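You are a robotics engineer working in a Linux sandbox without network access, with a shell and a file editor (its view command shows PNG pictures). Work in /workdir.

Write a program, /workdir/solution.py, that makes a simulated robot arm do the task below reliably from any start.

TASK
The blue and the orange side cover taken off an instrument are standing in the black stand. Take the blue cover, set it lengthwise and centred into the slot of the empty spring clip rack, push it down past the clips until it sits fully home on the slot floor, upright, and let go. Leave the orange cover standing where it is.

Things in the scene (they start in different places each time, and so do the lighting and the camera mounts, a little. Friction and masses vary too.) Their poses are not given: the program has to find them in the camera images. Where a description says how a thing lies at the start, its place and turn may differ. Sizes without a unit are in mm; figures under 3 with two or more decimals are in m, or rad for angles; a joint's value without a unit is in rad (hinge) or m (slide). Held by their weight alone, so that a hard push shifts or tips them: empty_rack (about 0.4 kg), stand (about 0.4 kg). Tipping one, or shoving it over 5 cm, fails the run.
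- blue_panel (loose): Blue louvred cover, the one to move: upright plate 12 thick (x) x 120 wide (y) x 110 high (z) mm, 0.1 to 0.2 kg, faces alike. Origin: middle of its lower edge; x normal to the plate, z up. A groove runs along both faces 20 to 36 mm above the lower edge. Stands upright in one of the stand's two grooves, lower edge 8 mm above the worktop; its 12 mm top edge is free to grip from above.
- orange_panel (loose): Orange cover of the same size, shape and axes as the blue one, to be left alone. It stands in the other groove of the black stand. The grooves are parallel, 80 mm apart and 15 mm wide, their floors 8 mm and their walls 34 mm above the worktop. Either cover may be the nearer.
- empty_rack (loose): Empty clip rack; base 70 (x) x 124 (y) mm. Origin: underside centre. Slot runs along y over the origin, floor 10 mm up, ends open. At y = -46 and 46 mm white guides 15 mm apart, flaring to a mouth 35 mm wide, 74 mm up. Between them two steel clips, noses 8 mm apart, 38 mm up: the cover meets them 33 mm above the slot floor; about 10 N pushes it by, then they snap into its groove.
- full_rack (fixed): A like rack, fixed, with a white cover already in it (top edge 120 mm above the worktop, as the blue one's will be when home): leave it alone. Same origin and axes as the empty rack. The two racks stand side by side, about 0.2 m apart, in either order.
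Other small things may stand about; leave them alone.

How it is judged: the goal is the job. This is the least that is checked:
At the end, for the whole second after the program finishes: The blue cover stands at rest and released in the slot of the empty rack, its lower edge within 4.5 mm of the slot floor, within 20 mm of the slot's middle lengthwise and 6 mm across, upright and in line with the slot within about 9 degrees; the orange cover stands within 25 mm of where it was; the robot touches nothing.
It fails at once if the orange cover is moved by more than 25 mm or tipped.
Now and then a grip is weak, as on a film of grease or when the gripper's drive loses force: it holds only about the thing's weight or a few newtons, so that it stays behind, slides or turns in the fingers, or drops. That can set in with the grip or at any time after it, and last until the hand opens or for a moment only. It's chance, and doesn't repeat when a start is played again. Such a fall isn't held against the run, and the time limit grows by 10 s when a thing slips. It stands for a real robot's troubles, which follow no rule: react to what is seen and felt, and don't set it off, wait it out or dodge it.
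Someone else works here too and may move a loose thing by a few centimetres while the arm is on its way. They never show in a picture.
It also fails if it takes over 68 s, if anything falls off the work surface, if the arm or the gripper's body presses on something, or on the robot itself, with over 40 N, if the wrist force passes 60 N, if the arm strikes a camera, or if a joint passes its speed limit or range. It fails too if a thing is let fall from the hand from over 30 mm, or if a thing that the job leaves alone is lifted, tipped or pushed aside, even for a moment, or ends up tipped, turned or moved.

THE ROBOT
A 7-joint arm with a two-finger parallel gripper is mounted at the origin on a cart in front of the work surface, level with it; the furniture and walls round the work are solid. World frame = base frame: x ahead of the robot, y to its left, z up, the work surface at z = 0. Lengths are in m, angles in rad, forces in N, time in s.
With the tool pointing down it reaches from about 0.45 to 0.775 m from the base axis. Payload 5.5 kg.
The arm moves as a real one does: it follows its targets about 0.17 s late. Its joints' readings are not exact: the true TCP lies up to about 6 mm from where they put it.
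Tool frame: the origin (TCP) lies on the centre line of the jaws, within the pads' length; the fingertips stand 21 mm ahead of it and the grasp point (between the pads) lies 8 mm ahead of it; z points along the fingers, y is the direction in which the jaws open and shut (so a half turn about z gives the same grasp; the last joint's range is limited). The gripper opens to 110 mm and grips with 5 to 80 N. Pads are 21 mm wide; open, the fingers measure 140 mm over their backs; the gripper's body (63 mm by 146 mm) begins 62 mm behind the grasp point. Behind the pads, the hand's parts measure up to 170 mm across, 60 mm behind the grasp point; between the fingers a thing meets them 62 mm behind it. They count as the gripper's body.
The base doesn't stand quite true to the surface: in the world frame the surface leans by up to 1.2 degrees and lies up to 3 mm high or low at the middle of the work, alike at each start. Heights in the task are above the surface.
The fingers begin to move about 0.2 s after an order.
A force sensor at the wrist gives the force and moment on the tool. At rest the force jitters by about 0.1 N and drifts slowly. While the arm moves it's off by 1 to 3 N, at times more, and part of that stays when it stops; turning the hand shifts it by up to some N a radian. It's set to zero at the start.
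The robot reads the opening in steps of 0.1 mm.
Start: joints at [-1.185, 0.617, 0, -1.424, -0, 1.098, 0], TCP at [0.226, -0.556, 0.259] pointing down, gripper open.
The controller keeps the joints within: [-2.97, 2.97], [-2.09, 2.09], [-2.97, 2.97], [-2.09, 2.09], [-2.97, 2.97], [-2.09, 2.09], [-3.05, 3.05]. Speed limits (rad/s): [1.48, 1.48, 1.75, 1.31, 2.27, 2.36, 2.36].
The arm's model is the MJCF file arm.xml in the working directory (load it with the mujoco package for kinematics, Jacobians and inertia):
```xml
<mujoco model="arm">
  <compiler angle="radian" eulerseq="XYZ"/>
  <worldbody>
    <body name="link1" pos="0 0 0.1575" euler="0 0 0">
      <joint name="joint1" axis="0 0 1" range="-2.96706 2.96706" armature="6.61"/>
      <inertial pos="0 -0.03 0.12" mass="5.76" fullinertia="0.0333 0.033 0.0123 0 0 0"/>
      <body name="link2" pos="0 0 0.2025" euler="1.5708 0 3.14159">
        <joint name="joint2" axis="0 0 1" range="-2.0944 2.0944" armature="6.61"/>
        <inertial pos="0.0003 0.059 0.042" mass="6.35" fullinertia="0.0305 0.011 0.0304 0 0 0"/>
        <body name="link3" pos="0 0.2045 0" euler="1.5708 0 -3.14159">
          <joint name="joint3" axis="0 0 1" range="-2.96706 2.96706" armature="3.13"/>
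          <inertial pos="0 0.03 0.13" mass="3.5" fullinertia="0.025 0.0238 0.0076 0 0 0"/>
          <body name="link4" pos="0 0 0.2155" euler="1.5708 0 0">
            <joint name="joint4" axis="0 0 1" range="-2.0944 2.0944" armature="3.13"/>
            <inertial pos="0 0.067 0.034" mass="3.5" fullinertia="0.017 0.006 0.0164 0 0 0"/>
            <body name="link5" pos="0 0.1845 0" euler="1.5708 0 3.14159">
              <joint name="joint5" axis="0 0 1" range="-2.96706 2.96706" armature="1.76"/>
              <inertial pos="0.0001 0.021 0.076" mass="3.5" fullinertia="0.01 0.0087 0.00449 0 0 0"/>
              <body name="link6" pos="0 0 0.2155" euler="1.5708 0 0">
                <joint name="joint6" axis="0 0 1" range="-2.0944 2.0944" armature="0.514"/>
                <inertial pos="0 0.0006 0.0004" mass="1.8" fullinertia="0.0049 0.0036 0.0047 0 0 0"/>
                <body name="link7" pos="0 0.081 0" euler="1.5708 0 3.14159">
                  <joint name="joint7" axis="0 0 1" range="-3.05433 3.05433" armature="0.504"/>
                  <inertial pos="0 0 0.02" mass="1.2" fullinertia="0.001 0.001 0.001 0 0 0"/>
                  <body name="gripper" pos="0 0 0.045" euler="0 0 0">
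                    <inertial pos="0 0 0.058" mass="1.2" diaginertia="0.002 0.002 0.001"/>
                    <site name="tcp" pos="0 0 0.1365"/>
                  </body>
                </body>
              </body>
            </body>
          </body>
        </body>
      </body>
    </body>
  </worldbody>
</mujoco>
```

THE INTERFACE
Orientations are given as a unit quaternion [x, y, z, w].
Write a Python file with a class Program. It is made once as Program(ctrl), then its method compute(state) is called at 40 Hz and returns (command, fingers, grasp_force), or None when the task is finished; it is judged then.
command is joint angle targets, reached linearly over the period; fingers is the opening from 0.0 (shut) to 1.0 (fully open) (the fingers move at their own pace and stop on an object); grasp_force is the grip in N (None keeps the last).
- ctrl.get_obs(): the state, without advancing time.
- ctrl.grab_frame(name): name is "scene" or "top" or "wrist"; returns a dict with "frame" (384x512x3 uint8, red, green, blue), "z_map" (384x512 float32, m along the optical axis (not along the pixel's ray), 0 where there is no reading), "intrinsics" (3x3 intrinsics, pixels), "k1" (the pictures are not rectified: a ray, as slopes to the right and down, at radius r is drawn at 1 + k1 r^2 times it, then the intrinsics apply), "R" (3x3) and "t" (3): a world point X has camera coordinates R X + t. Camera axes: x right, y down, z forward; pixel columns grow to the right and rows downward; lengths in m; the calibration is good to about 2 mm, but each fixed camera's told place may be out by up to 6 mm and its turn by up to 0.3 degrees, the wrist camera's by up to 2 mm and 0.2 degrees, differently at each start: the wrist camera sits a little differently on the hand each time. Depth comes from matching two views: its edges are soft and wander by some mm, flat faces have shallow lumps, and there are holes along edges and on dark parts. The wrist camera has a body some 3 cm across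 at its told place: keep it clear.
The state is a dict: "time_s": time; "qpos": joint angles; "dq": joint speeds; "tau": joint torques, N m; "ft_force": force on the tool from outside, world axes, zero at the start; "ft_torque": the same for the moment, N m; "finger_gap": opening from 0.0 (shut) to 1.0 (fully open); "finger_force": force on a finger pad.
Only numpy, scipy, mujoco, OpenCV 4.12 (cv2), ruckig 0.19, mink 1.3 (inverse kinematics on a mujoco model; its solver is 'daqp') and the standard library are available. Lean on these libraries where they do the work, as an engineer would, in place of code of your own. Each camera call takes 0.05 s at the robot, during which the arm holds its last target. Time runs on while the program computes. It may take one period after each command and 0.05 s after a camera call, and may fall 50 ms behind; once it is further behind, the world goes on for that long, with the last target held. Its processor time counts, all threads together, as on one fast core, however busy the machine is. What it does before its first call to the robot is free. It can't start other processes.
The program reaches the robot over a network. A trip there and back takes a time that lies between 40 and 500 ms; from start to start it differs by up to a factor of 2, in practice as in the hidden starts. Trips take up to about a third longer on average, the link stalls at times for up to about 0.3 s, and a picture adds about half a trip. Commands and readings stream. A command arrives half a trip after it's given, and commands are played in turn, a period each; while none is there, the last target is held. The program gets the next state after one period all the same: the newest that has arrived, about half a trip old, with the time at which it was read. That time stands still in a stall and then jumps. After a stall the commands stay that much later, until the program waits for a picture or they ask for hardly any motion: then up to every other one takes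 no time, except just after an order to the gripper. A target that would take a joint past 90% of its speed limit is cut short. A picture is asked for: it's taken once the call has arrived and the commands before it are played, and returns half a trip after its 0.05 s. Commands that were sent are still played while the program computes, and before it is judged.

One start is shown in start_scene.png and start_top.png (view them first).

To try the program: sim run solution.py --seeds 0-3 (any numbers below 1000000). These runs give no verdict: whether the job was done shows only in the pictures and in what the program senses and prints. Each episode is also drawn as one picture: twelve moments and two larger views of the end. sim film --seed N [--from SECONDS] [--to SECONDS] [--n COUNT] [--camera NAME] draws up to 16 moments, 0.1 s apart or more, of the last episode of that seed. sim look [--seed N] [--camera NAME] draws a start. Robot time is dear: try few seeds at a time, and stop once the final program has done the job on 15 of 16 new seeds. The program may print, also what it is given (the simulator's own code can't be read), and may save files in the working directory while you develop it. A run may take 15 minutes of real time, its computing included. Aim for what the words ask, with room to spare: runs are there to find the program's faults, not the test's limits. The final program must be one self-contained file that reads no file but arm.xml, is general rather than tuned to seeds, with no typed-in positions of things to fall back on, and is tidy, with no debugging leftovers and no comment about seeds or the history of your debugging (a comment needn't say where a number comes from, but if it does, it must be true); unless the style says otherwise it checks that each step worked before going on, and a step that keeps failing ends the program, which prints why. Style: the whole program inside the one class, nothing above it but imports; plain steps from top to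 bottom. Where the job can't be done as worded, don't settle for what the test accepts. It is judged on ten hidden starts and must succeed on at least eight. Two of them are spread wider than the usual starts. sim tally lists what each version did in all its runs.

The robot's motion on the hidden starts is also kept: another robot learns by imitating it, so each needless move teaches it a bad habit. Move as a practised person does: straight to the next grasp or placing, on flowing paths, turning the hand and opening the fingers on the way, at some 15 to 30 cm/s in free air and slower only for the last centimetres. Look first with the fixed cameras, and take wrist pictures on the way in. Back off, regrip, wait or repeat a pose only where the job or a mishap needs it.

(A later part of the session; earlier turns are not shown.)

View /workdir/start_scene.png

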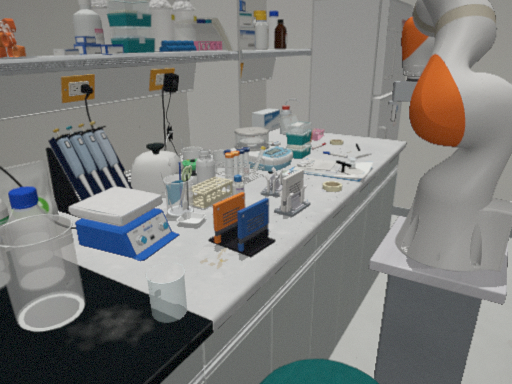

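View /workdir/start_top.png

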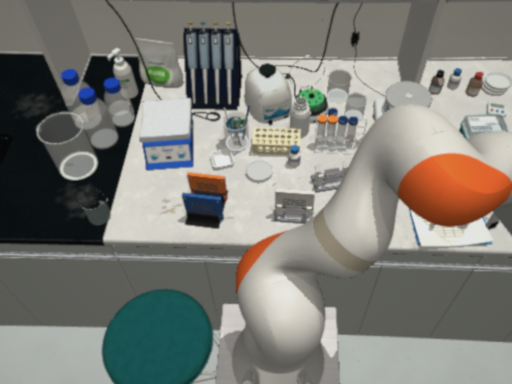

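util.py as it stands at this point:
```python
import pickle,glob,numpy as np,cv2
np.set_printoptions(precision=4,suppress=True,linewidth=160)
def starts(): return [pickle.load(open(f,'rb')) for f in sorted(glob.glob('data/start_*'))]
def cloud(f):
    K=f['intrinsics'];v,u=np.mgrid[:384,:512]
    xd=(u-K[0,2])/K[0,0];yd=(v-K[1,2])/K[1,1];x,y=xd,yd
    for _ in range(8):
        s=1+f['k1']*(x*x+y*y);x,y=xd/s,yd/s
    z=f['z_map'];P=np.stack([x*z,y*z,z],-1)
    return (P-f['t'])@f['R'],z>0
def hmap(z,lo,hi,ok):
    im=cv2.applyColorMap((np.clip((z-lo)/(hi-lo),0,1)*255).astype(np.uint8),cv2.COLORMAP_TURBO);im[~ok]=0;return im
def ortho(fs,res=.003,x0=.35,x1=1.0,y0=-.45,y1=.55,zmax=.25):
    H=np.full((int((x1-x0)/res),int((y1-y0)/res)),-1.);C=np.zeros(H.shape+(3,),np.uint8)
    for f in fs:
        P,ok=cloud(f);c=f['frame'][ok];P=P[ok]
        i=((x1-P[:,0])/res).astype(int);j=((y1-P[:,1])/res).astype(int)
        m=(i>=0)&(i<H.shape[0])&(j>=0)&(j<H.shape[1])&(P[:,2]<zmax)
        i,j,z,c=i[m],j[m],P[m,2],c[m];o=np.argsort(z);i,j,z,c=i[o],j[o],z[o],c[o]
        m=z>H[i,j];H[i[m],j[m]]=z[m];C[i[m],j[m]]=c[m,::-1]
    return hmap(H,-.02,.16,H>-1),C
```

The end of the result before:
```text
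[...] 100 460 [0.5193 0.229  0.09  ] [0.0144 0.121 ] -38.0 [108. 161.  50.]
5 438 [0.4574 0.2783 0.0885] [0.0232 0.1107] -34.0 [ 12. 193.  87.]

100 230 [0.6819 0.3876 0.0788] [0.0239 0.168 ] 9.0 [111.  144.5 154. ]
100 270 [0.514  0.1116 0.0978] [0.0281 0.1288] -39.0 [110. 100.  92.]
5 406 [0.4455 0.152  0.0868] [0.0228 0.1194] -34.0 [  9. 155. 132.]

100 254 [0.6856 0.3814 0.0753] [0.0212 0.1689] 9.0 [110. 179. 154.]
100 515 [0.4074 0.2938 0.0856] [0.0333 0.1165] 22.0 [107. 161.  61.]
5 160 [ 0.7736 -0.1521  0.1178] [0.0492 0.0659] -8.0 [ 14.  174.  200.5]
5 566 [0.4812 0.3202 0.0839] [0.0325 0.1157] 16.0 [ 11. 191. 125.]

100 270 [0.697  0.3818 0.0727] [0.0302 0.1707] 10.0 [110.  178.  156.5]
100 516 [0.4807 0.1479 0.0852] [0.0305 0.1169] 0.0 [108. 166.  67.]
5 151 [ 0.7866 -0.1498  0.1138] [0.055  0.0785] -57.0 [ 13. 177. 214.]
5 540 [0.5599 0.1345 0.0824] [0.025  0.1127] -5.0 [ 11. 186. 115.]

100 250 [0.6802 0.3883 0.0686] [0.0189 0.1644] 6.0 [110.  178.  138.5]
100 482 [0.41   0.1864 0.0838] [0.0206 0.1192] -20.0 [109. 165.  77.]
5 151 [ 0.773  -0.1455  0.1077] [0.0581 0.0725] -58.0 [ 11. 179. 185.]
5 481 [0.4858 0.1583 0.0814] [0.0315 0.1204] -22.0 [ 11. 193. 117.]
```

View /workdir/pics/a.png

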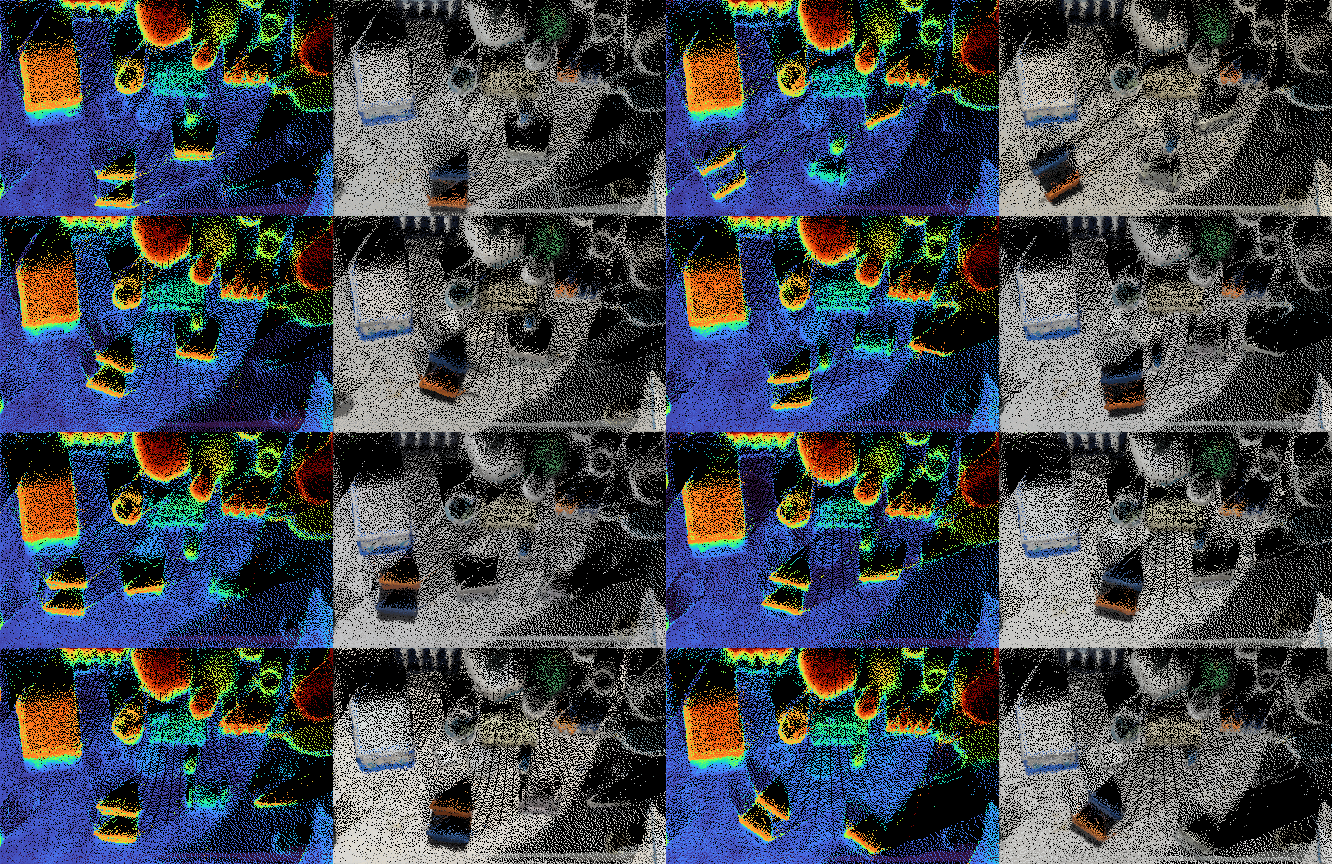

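```bash
cd /workdir; cat > explore.py <<'E'
import pickle,os,numpy as np,cv2,mujoco,mink,ruckig
class Program:
    def __init__(s,c):
        s.c=c;s.m=mujoco.MjModel.from_xml_path('arm.xml');s.cfg=mink.Configuration(s.m)
        s.task=mink.FrameTask('tcp','site',1.,.3);s.post=mink.PostureTask(s.m,cost=[0,0,.01,0,0,0,0]);s.post.set_target(np.zeros(7))
        s.g=s.run();s.f=1.;s.log=[];s.pics=[]
    def compute(s,st):
        s.st=st
        try: next(s.g)
        except StopIteration:
            pickle.dump((s.pics,s.log),open('data/ex_%d.pkl'%os.getpid(),'wb'));return None
        s.log.append((st,s.cfg.q.copy()))
        return s.cfg.q.copy(),s.f,40
    def cloud(s,f):
        K=f['intrinsics'];v,u=np.mgrid[:384,:512]
        xd=(u-K[0,2])/K[0,0];yd=(v-K[1,2])/K[1,1];x,y=xd,yd
        for _ in range(3):
            k=1+f['k1']*(x*x+y*y);x,y=xd/k,yd/k
        z=f['z_map'];return (np.stack([x*z,y*z,z],-1)-f['t'])@f['R'],z>0
    def move(s,p,h):
        a=np.array([np.hypot(*s.p[:2]),np.arctan2(s.p[1],s.p[0]),s.p[2],s.h]);b=np.array([np.hypot(*p[:2]),np.arctan2(p[1],p[0]),p[2],h])
        n=int(40*(np.linalg.norm(p-s.p)/.18+.5))
        for u in np.linspace(0,1,n):
            u=u**3*(10-15*u+6*u*u);r,az,z,hh=a+u*(b-a)
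            R=np.array([[np.cos(hh),np.sin(hh),0],[np.sin(hh),-np.cos(hh),0],[0,0,-1]])
            s.task.set_target(mink.SE3.from_rotation_and_translation(mink.SO3.from_matrix(R),np.array([r*np.cos(az),r*np.sin(az),z])))
            for _ in range(2): s.cfg.integrate_inplace(mink.solve_ik(s.cfg,[s.task,s.post],.025,'daqp',1e-6),.025)
            yield
        s.p,s.h=np.array(p),h
    def pic(s,n):
        f=s.c.grab_frame(n);s.pics.append((n,f,s.c.get_obs(),s.cfg.q.copy()));return f
    def run(s):
        s.cfg.update(s.st['qpos']);T=s.cfg.get_transform_frame_to_world('tcp','site').as_matrix();s.p=T[:3,3];s.h=np.arctan2(T[1,0],T[0,0])
        f=s.pic('top');P,ok=s.cloud(f);hsv=cv2.cvtColor(f['frame'],cv2.COLOR_RGB2HSV)
        m=ok&(hsv[...,0]>100)&(hsv[...,0]<125)&(hsv[...,1]>70)&(P[...,2]>.05)&(P[...,2]<.14)&(P[...,0]<.63)
        n,l,st,_=cv2.connectedComponentsWithStats(m.astype(np.uint8));q=P[l==1+np.argmax(st[1:,4])]
        w,v=np.linalg.eigh(np.cov(q[:,:2].T));h=np.arctan(v[1,0]/v[0,0])+np.pi/2;c=q.mean(0)
        s.f=.5
        yield from s.move(np.array([c[0],c[1],.20]),h)
        s.pic('wrist');s.pic('wrist');s.pic('top');s.pic('scene')
        yield from s.move(np.array([c[0],c[1],.165]),h)
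        s.pic('wrist')
        for y in (.08,-.08):
            yield from s.move(np.array([.53,y,.22]),np.pi/2)
            s.pic('wrist');s.pic('wrist')
E
sim run explore.py --seeds 0-5; ls data
```

```text
seed 0: ran (12.98 s)
  peaks (forces smoothed over 0.04 s; joint_speed as a share of its limit): {'wrist_N': 1.19, 'joint_speed': 0.41}
seed 1: ran (15.08 s)
  peaks (forces smoothed over 0.04 s; joint_speed as a share of its limit): {'wrist_N': 1.13, 'joint_speed': 0.39}
seed 2: ran (13.55 s)
  peaks (forces smoothed over 0.04 s; joint_speed as a share of its limit): {'wrist_N': 1.32, 'joint_speed': 0.38}
seed 3: ran (14.1 s)
  peaks (forces smoothed over 0.04 s; joint_speed as a share of its limit): {'wrist_N': 1.63, 'joint_speed': 0.39}; upsets: ['empty_rack was moved 25 mm at 3.2 s']
seed 4: ran (14.62 s)
  peaks (forces smoothed over 0.04 s; joint_speed as a share of its limit): {'wrist_N': 3.09, 'joint_speed': 0.38}
seed 5: ran (15.44 s)
  peaks (forces smoothed over 0.04 s; joint_speed as a share of its limit): {'wrist_N': 1.71, 'joint_speed': 0.42}
seed 0 drawn, picture: /workdir/pics/film_18_0.png
seed 1 drawn, picture: /workdir/pics/film_18_1.png
seed 2 drawn, picture: /workdir/pics/film_18_2.png
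seed 3 drawn, picture: /workdir/pics/film_18_3.png
seed 4 drawn, picture: /workdir/pics/film_18_4.png
seed 5 drawn, picture: /workdir/pics/film_18_5.png
6 run
ex_1163.pkl
ex_1165.pkl
ex_1167.pkl
ex_1172.pkl
ex_1198.pkl
ex_1201.pkl
start_00_991.pkl
start_01_988.pkl
start_02_992.pkl
start_03_994.pkl
start_04_1027.pkl
start_05_1021.pkl
start_06_1024.pkl
start_07_1030.pkl
start_08_1059.pkl
start_09_1053.pkl
start_10_1056.pkl
start_11_1062.pkl
```

```bash
cd /workdir; python - <<'E'
from util import *
import mujoco
m=mujoco.MjModel.from_xml_path('arm.xml');d=mujoco.MjData(m)
X=[pickle.load(open(f,'rb')) for f in sorted(glob.glob('data/ex_*'))]
for k in (0,1):
    pics=X[k][0]
    rows=[[],[]]
    for i in (2,5,7,9):
        f=pics[i][1];P,ok=cloud(f);rows[0].append(f['frame'][...,::-1]);rows[1].append(hmap(P[...,2],-.02,.14,ok))
    cv2.imwrite(f'pics/{"ab"[k]}.png',np.vstack([np.hstack(r) for r in rows]))
for n,f,st,q in X[0][0]:
    if n=='wrist':
        for qq in (st['qpos'],q):
            d.qpos[:]=qq;mujoco.mj_forward(m,d);R=d.site_xmat[0].reshape(3,3);p=d.site_xpos[0]
            print(round(st['time_s'],3),R.T@(-f['R'].T@f['t']-p),(f['R']@R).ravel())
ims=[cv2.resize(x[0][3][1]['frame'][100:260,180:430,::-1],None,fx=2,fy=2,interpolation=cv2.INTER_CUBIC) for x in X]
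for x in X:
    P,ok=cloud(x[0][3][1]);ims.append(cv2.resize(hmap(P[...,2],-.02,.14,ok)[100:260,180:430],None,fx=2,fy=2,interpolation=0))
cv2.imwrite('pics/c.png',np.vstack([np.hstack(ims[i:i+3]) for i in range(0,12,3)]))
E
```

View /workdir/pics/a.png

View /workdir/pics/b.png

View /workdir/pics/c.png

```text
5.525 [-0.0692  0.0022 -0.1163] [-0.0001 -1.      0.0007  0.9638 -0.0003 -0.2665  0.2665  0.0006  0.9638]
5.525 [-0.0693  0.0022 -0.1163] [-0.0003 -1.      0.0007  0.9638 -0.0004 -0.2665  0.2665  0.0006  0.9638]
5.842 [-0.0686  0.0019 -0.1163] [ 0.0002 -1.      0.0007  0.9638 -0.     -0.2665  0.2665  0.0007  0.9638]
5.842 [-0.0686  0.0019 -0.1163] [ 0.0001 -1.      0.0007  0.9638 -0.     -0.2665  0.2665  0.0007  0.9638]
7.55 [-0.0686  0.0019 -0.1199] [ 0.0002 -1.      0.0007  0.9638 -0.     -0.2665  0.2665  0.0007  0.9638]
7.55 [-0.0686  0.0019 -0.1212] [ 0.0002 -1.      0.0005  0.9639  0.     -0.2664  0.2664  0.0005  0.9639]
9.192 [-0.0647  0.0007 -0.1146] [-0.0012 -1.      0.0008  0.9638 -0.0013 -0.2665  0.2665  0.0004  0.9638]
9.192 [-0.0635  0.0004 -0.1141] [-0.0014 -1.      0.0009  0.9639 -0.0016 -0.2664  0.2664  0.0005  0.9639]
9.508 [-0.0685  0.0018 -0.1162] [ 0.0002 -1.      0.0007  0.9638 -0.     -0.2665  0.2665  0.0007  0.9638]
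9.508 [-0.0684  0.0018 -0.1162] [ 0.0002 -1.      0.0007  0.9638 -0.     -0.2665  0.2665  0.0007  0.9638]
11.25 [-0.0645  0.0024 -0.1163] [ 0.0003 -1.      0.0007  0.9638  0.0001 -0.2664  0.2664  0.0008  0.9638]
11.25 [-0.0634  0.0026 -0.1163] [ 0.0005 -1.      0.0007  0.9639  0.0003 -0.2664  0.2664  0.0008  0.9639]
11.592 [-0.0685  0.0019 -0.1163] [ 0.0002 -1.      0.0007  0.9638  0.     -0.2665  0.2665  0.0007  0.9638]
11.592 [-0.0684  0.0019 -0.1163] [ 0.0002 -1.      0.0007  0.9638  0.     -0.2665  0.2665  0.0007  0.9638]
```

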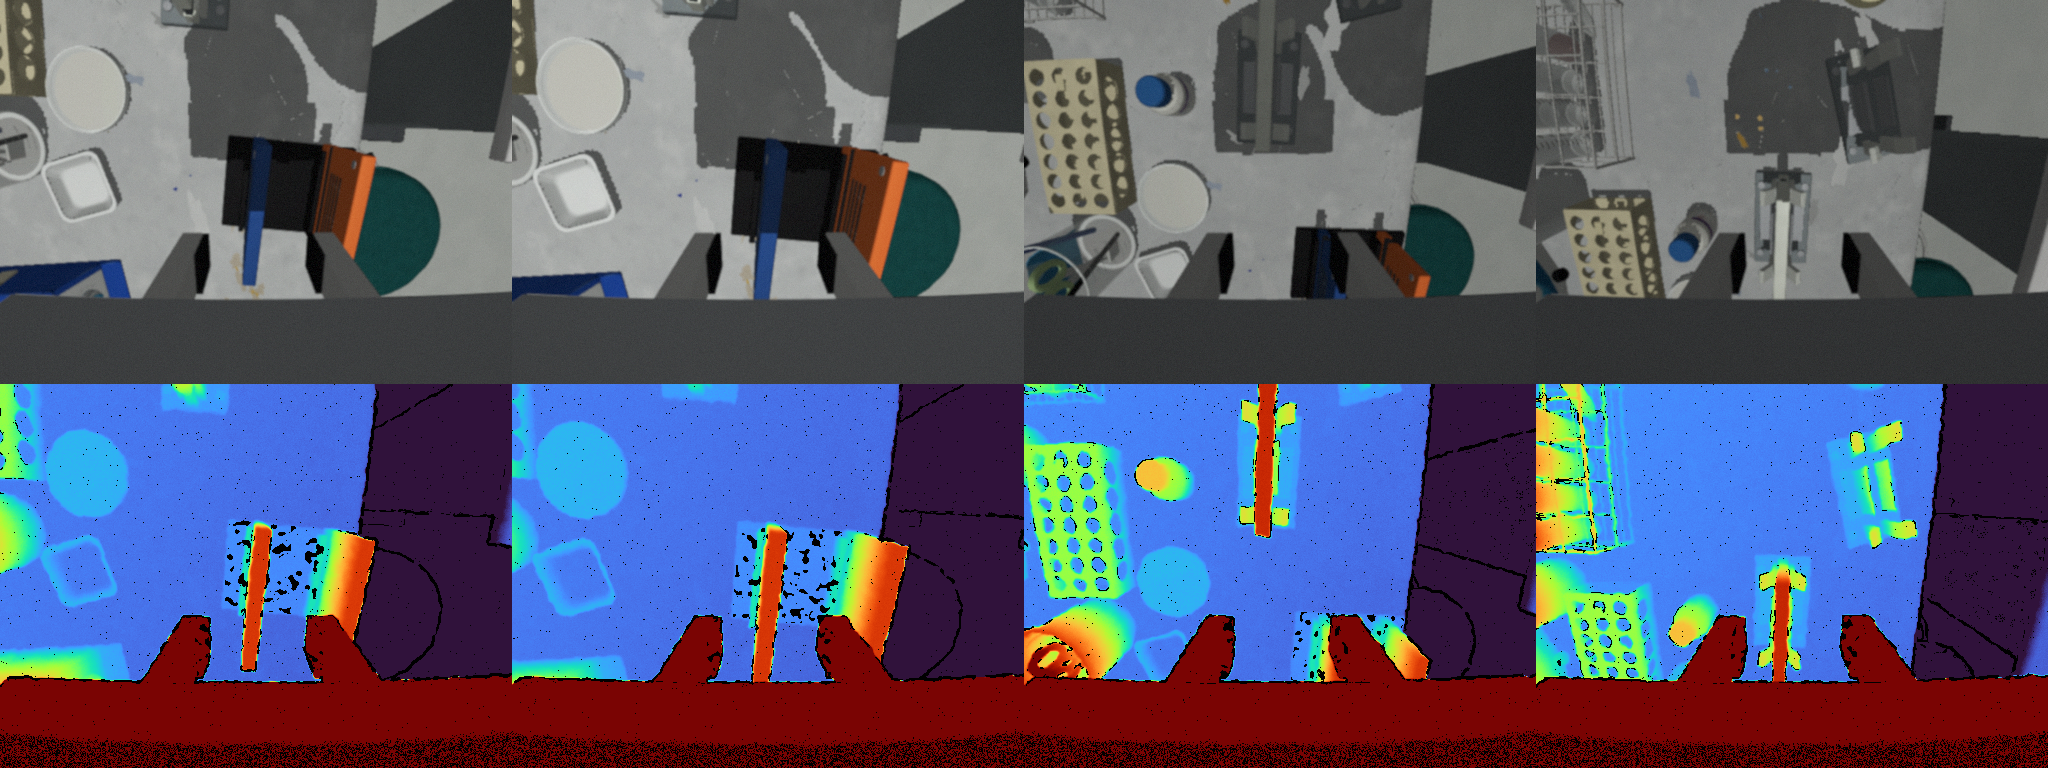

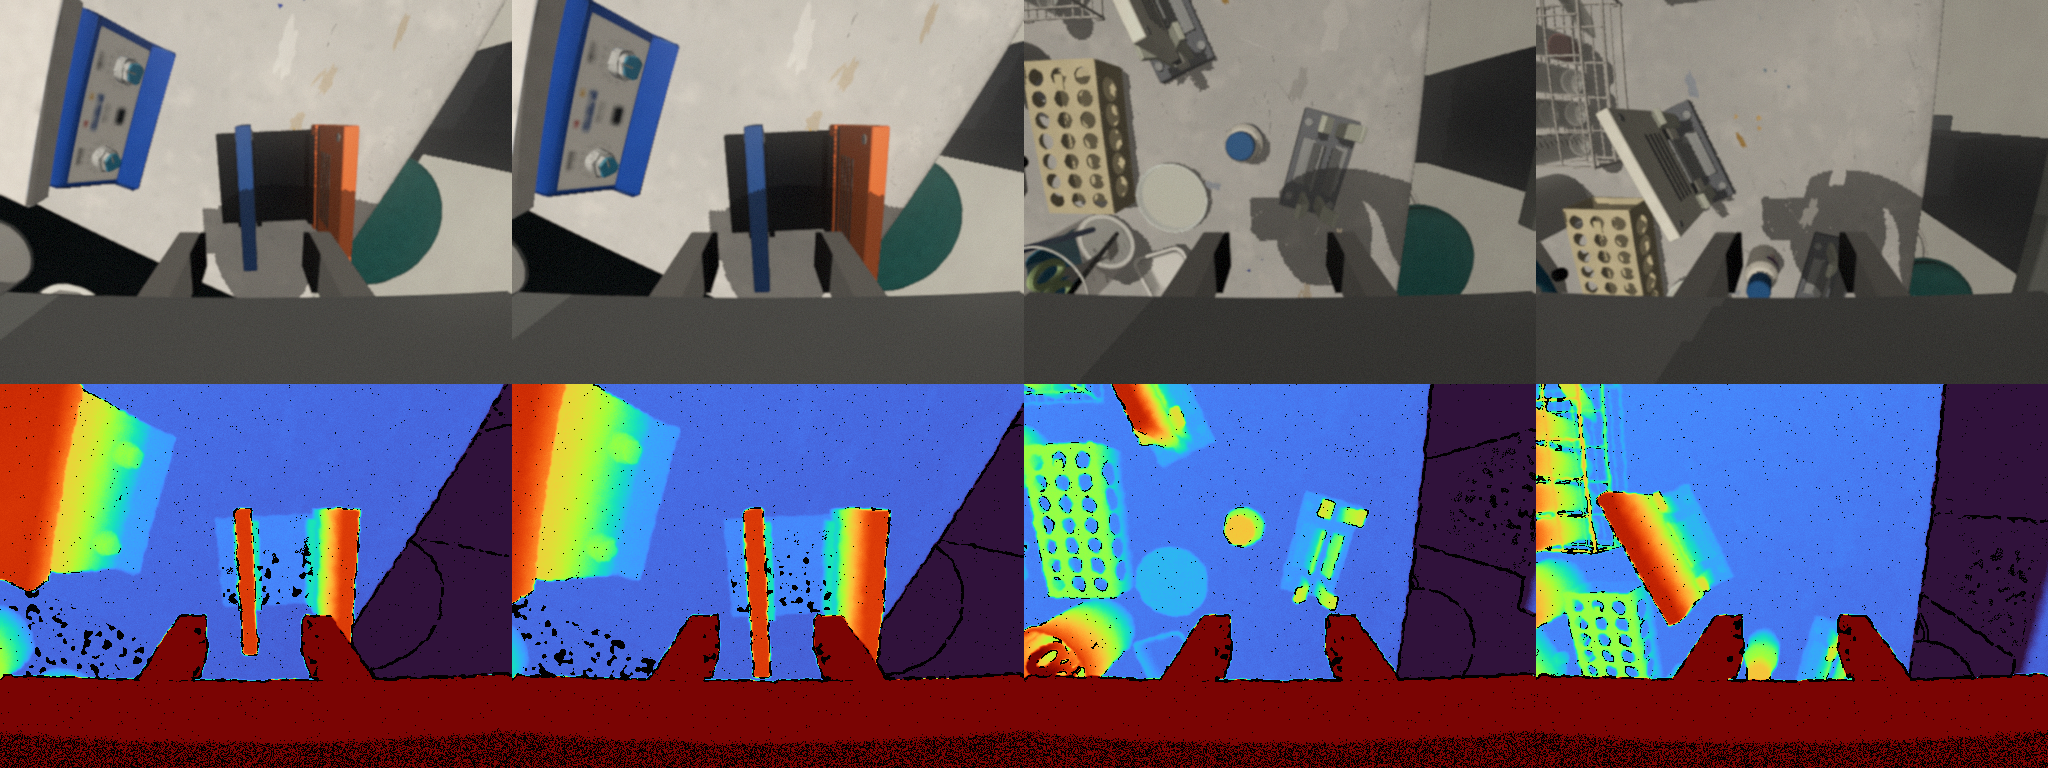

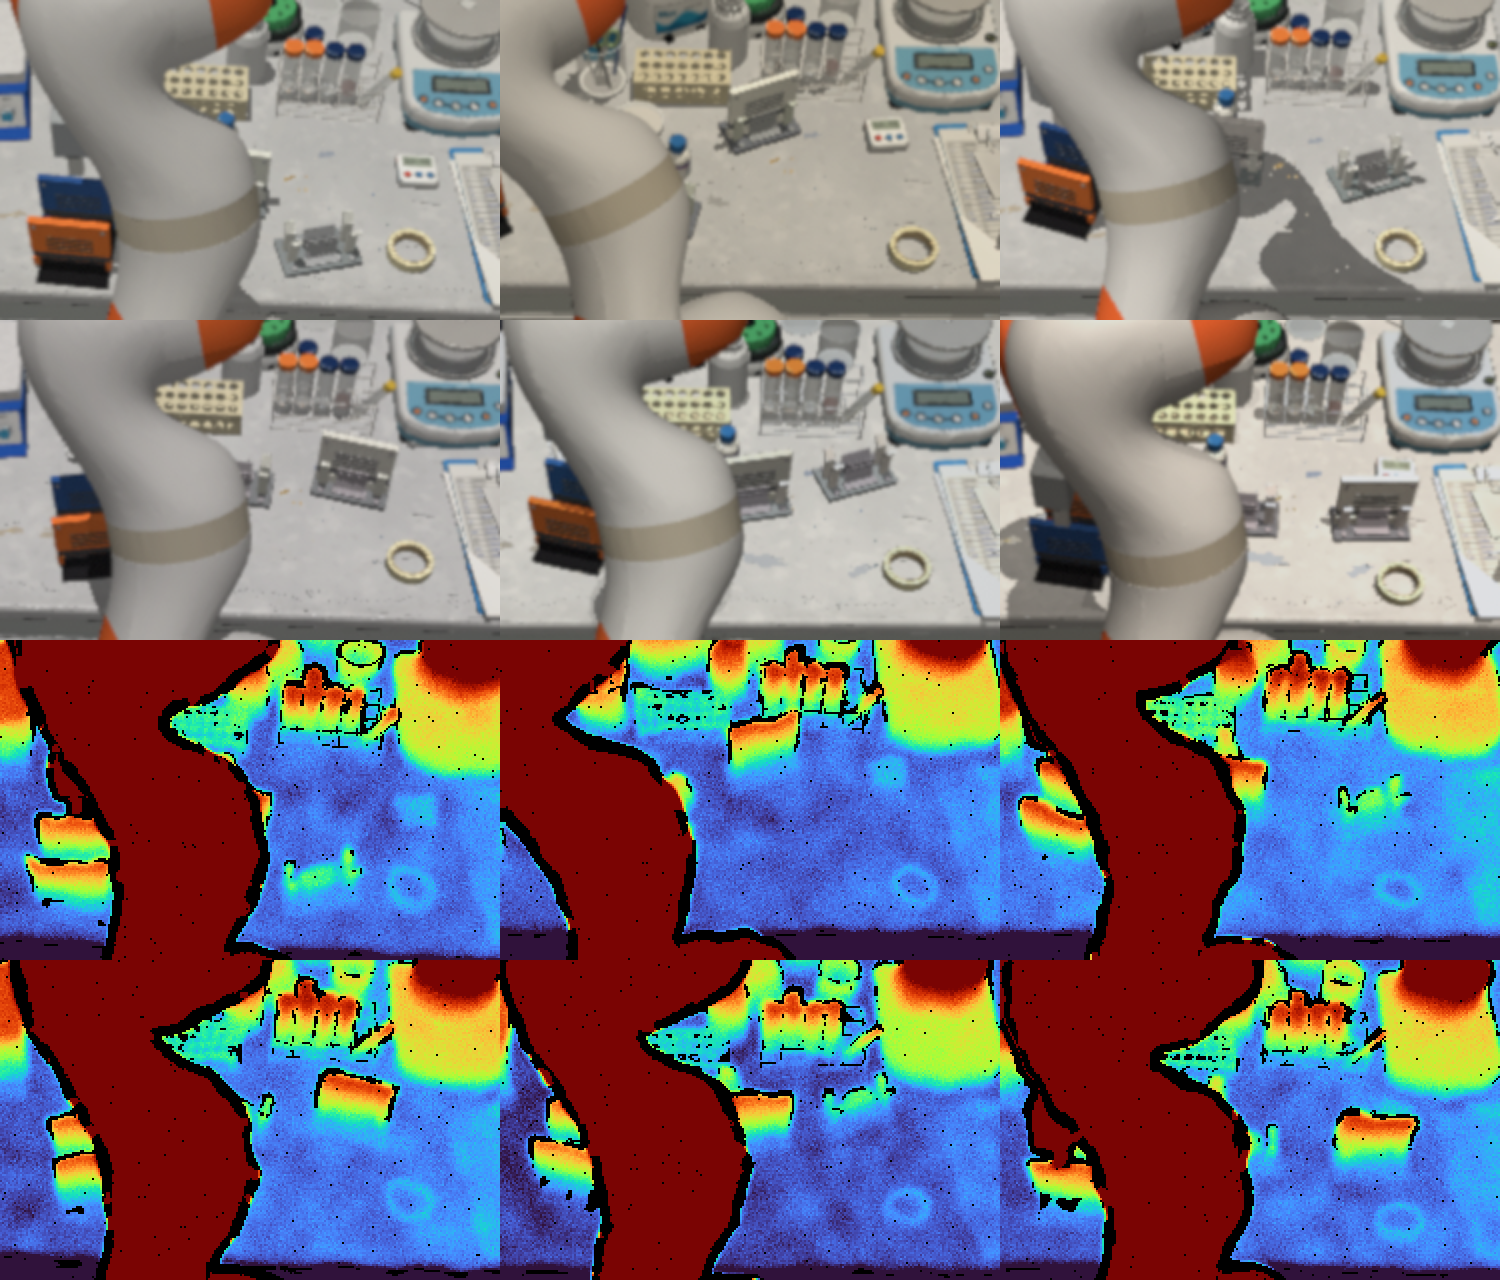

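```bash
cd /workdir; python - <<'E'
from util import *
X=[pickle.load(open(f,'rb')) for f in sorted(glob.glob('data/ex_*'))]
ims=[]
for x in X:
    for i in (7,9):
        f=x[0][i][1];P,ok=cloud(f);ims.append(hmap(P[...,2],-.02,.14,ok)[:300])
cv2.imwrite('pics/a.png',np.vstack([np.hstack(ims[i:i+4]) for i in range(0,12,4)]))
for x in X:
  for i in (1,2,5,6,7,8,9):
    f=x[0][i][1];P,ok=cloud(f);q=P[ok&(abs(P[...,2])<.02)][::5];A=np.c_[q[:,:2]-[.53,0],np.ones(len(q))];m=np.ones(len(q),bool)
    for t in (.006,.003,.002,.0015,.0015):
        c=np.linalg.lstsq(A[m],q[m,2],rcond=None)[0];m=abs(A@c-q[:,2])<t
    print(i,np.degrees(c[:2]),round(c[2]*1e3,2),(A@c-q[:,2])[m].std().round(5),m.mean().round(2))
  print()
E
python -c "import matplotlib"
```

View /workdir/pics/a.png

```text
1 [ 0.7058 -0.3759] 2.66 0.00068 0.72
2 [ 0.7013 -0.3629] 2.63 0.00068 0.72
5 [ 0.7063 -0.3694] 2.69 0.00067 0.73
6 [ 0.7479 -0.473 ] 2.95 0.00069 0.73
7 [ 0.7502 -0.495 ] 2.96 0.00069 0.73
8 [ 0.7647 -0.5955] 3.29 0.00069 0.77
9 [ 0.7606 -0.6006] 3.3 0.00069 0.77

1 [ 0.4573 -0.2424] 1.05 0.00068 0.81
2 [ 0.4426 -0.2342] 1.0 0.00068 0.8
5 [ 0.4265 -0.22  ] 0.97 0.00067 0.79
6 [ 0.6397 -0.4723] 2.86 0.00069 0.74
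7 [ 0.6364 -0.469 ] 2.87 0.0007 0.74
8 [ 0.6565 -0.596 ] 3.2 0.00069 0.81
9 [ 0.6566 -0.5959] 3.21 0.00069 0.8

1 [ 0.496  -0.4176] 1.68 0.00068 0.72
2 [ 0.4856 -0.4204] 1.7 0.00067 0.72
5 [ 0.4952 -0.3991] 1.69 0.00067 0.72
6 [ 0.4947 -0.5213] 2.13 0.00069 0.73
7 [ 0.501  -0.5299] 2.13 0.00069 0.73
8 [ 0.5149 -0.6621] 2.31 0.00069 0.8
9 [ 0.51   -0.6628] 2.33 0.00069 0.79

1 [ 0.6174 -0.3656] 1.16 0.00069 0.7
2 [ 0.6139 -0.352 ] 1.14 0.00068 0.7
5 [ 0.6144 -0.3496] 1.32 0.00067 0.7
6 [ 0.6613 -0.4374] 1.45 0.00069 0.7
7 [ 0.6774 -0.451 ] 1.45 0.0007 0.71
8 [ 0.6848 -0.5928] 1.79 0.00069 0.78
9 [ 0.6886 -0.6059] 1.79 0.00069 0.78

1 [ 0.6383 -0.4045] 2.21 0.00068 0.73
2 [ 0.6337 -0.3973] 2.2 0.00068 0.73
5 [ 0.6351 -0.3738] 2.03 0.00068 0.72
6 [ 0.6244 -0.4398] 2.64 0.0007 0.73
7 [ 0.6281 -0.4546] 2.67 0.0007 0.72
8 [ 0.6455 -0.5879] 3.02 0.00069 0.79
9 [ 0.647  -0.5886] 3.03 0.00069 0.79

1 [ 0.5282 -0.4169] 2.52 0.00068 0.74
2 [ 0.532  -0.4106] 2.5 0.00067 0.74
5 [ 0.53   -0.3936] 2.36 0.00068 0.74
6 [ 0.5653 -0.5187] 2.87 0.00069 0.72
7 [ 0.5606 -0.5325] 2.87 0.0007 0.73
8 [ 0.5733 -0.6614] 3.02 0.00069 0.78
9 [ 0.5766 -0.6623] 3.05 0.00069 0.79

Traceback (most recent call last):
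  File "<string>", line 1, in <module>
    import matplotlib
ModuleNotFoundError: No module named 'matplotlib'
```

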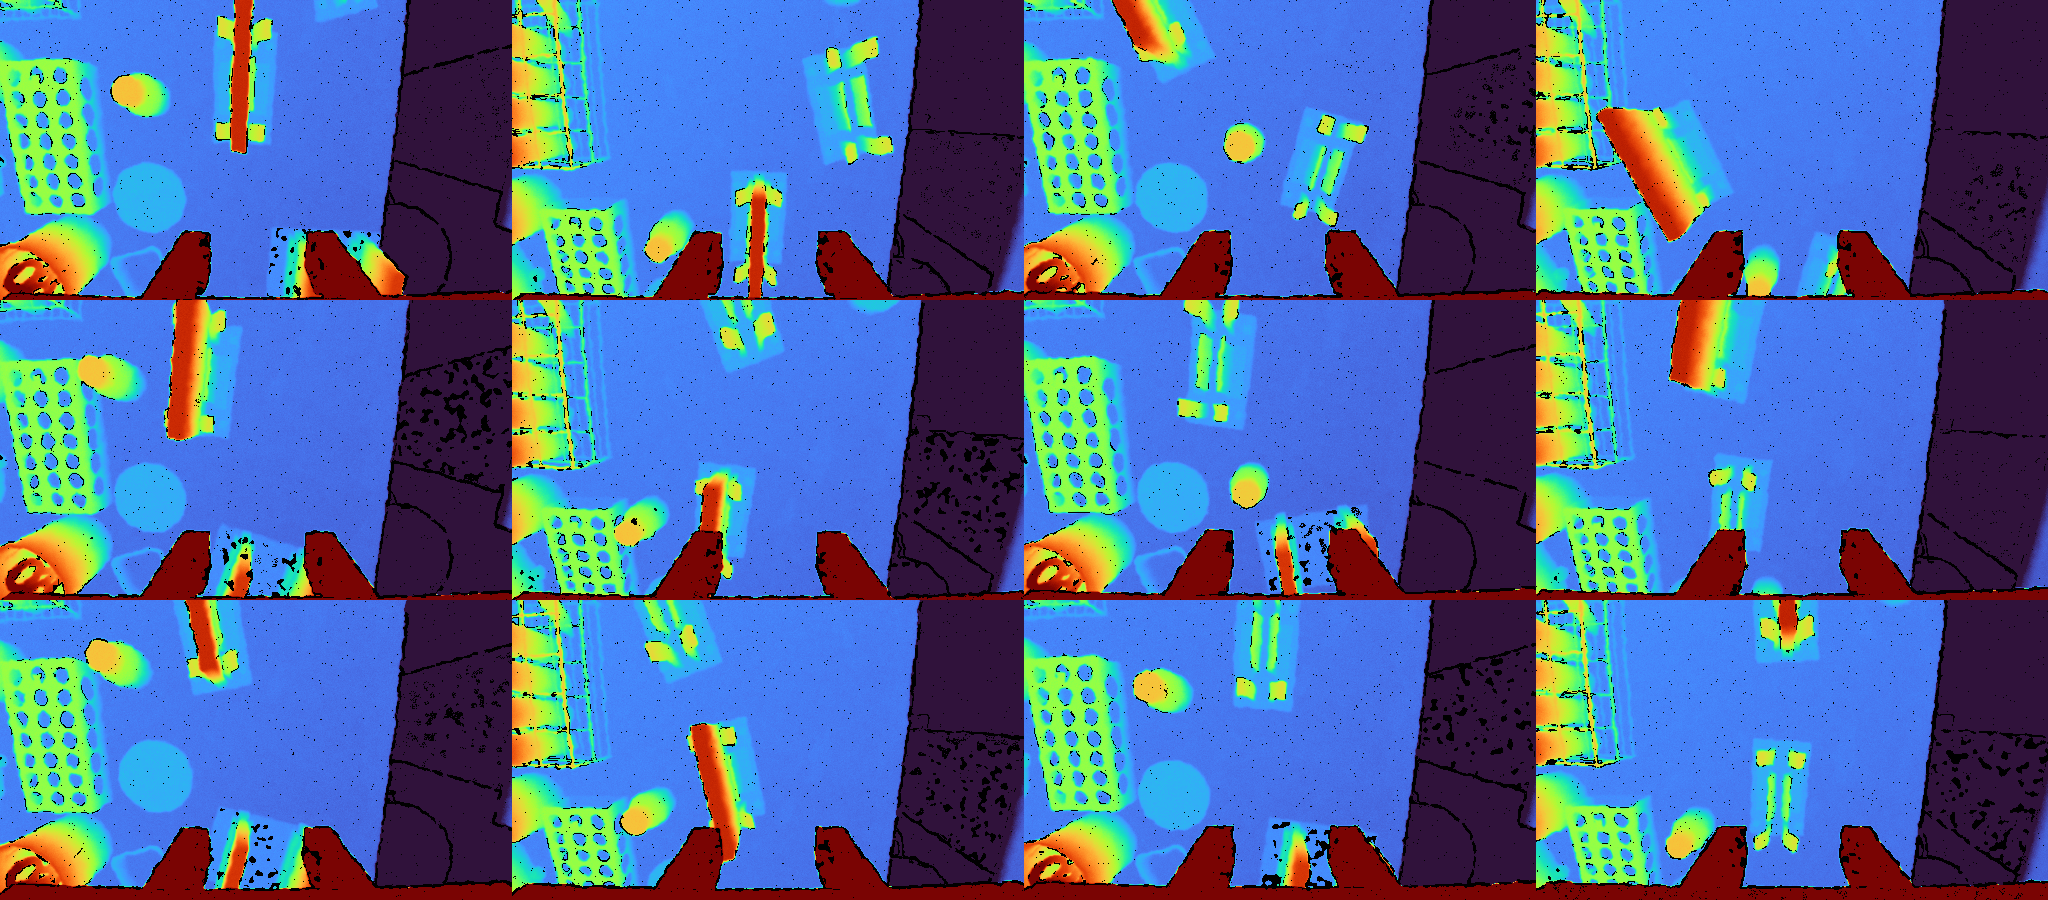

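```bash
cd /workdir; cat >> util.py <<'E'
def level(P,ok):
    q=P[ok&(abs(P[...,2])<.02)][::5];A=np.c_[q[:,:2],np.ones(len(q))];m=np.ones(len(q),bool)
    for t in (.006,.003,.002,.0015,.0015):
        c=np.linalg.lstsq(A[m],q[m,2],rcond=None)[0];m=abs(A@c-q[:,2])<t
    n=np.array([-c[0],-c[1],1]);n/=np.linalg.norm(n);x=np.cross([0,1,0],n);x/=np.linalg.norm(x);R=np.c_[x,np.cross(n,x),n]
    return (P-[0,0,c[2]])@R
def scat(a,b,ar,br,s=6,col=None):
    im=np.full((int((br[1]-br[0])*s),int((ar[1]-ar[0])*s),3),255,np.uint8)
    for g in range(-200,200,10):
        c=(150,150,255) if g==0 else (220,220,220)
        cv2.line(im,(int((g-ar[0])*s),0),(int((g-ar[0])*s),9999),c);cv2.line(im,(0,int((br[1]-g)*s)),(9999,int((br[1]-g)*s)),c)
    for k,(u,v) in enumerate(zip(a*1e3,b*1e3)): cv2.circle(im,(int((u-ar[0])*s),int((br[1]-v)*s)),1,(0,0,0) if col is None else tuple(map(int,col[k])),-1)
    return im
E
python - <<'E'
from util import *
X=[pickle.load(open(f,'rb')) for f in sorted(glob.glob('data/ex_*'))]
Q=[];cols=[]
for k,(e,i,u,v) in enumerate([(0,9,340,100),(1,7,300,165),(5,9,245,195),(3,9,205,205)][:3]):
    f=X[e][0][i][1];P,ok=cloud(f);P=level(P,ok)
    m=ok&(P[...,2]>.005)&(P[...,2]<.09);n,l=cv2.connectedComponents(m.astype(np.uint8));q=P[l==l[v,u]]
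    (cx,cy),(w,h),a=cv2.minAreaRect((q[q[:,2]<.012,:2]*1e3).astype(np.float32));print(w,h,a)
    if w>h:a+=90
    a=np.radians(a);R=np.array([[np.cos(a),-np.sin(a),0],[np.sin(a),np.cos(a),0],[0,0,1]])
    q=(q-[cx/1e3,cy/1e3,0])@R;Q.append(q);cols+=[[(200,0,0),(0,140,0),(0,0,200)][k]]*len(q)
q=np.vstack(Q);cols=np.array(cols)
g=abs(q[:,1])>.034
a=scat(q[g,0],q[g,2],(-45,45),(-5,85),col=cols[g]);b=scat(q[~g,0],q[~g,2],(-45,45),(-5,85),col=cols[~g]);c=scat(q[:,1],q[:,2],(-90,90),(-5,85),col=cols)
cv2.imwrite('pics/a.png',np.vstack([np.hstack([a,b]),c]))
f=X[5][0][9][1];g=X[1][0][7][1]
cv2.imwrite('pics/b.png',np.hstack([cv2.resize(f['frame'][125:265,195:295,::-1],None,fx=6,fy=6,interpolation=cv2.INTER_CUBIC),cv2.resize(g['frame'][95:235,250:350,::-1],None,fx=6,fy=6,interpolation=cv2.INTER_CUBIC)]))
E
```

View /workdir/pics/a.png

View /workdir/pics/b.png

```text
91.27040100097656 137.43748474121094 14.740962028503418
142.27232360839844 82.12886810302734 74.65357208251953
150.22201538085938 72.575439453125 85.76541900634766
```

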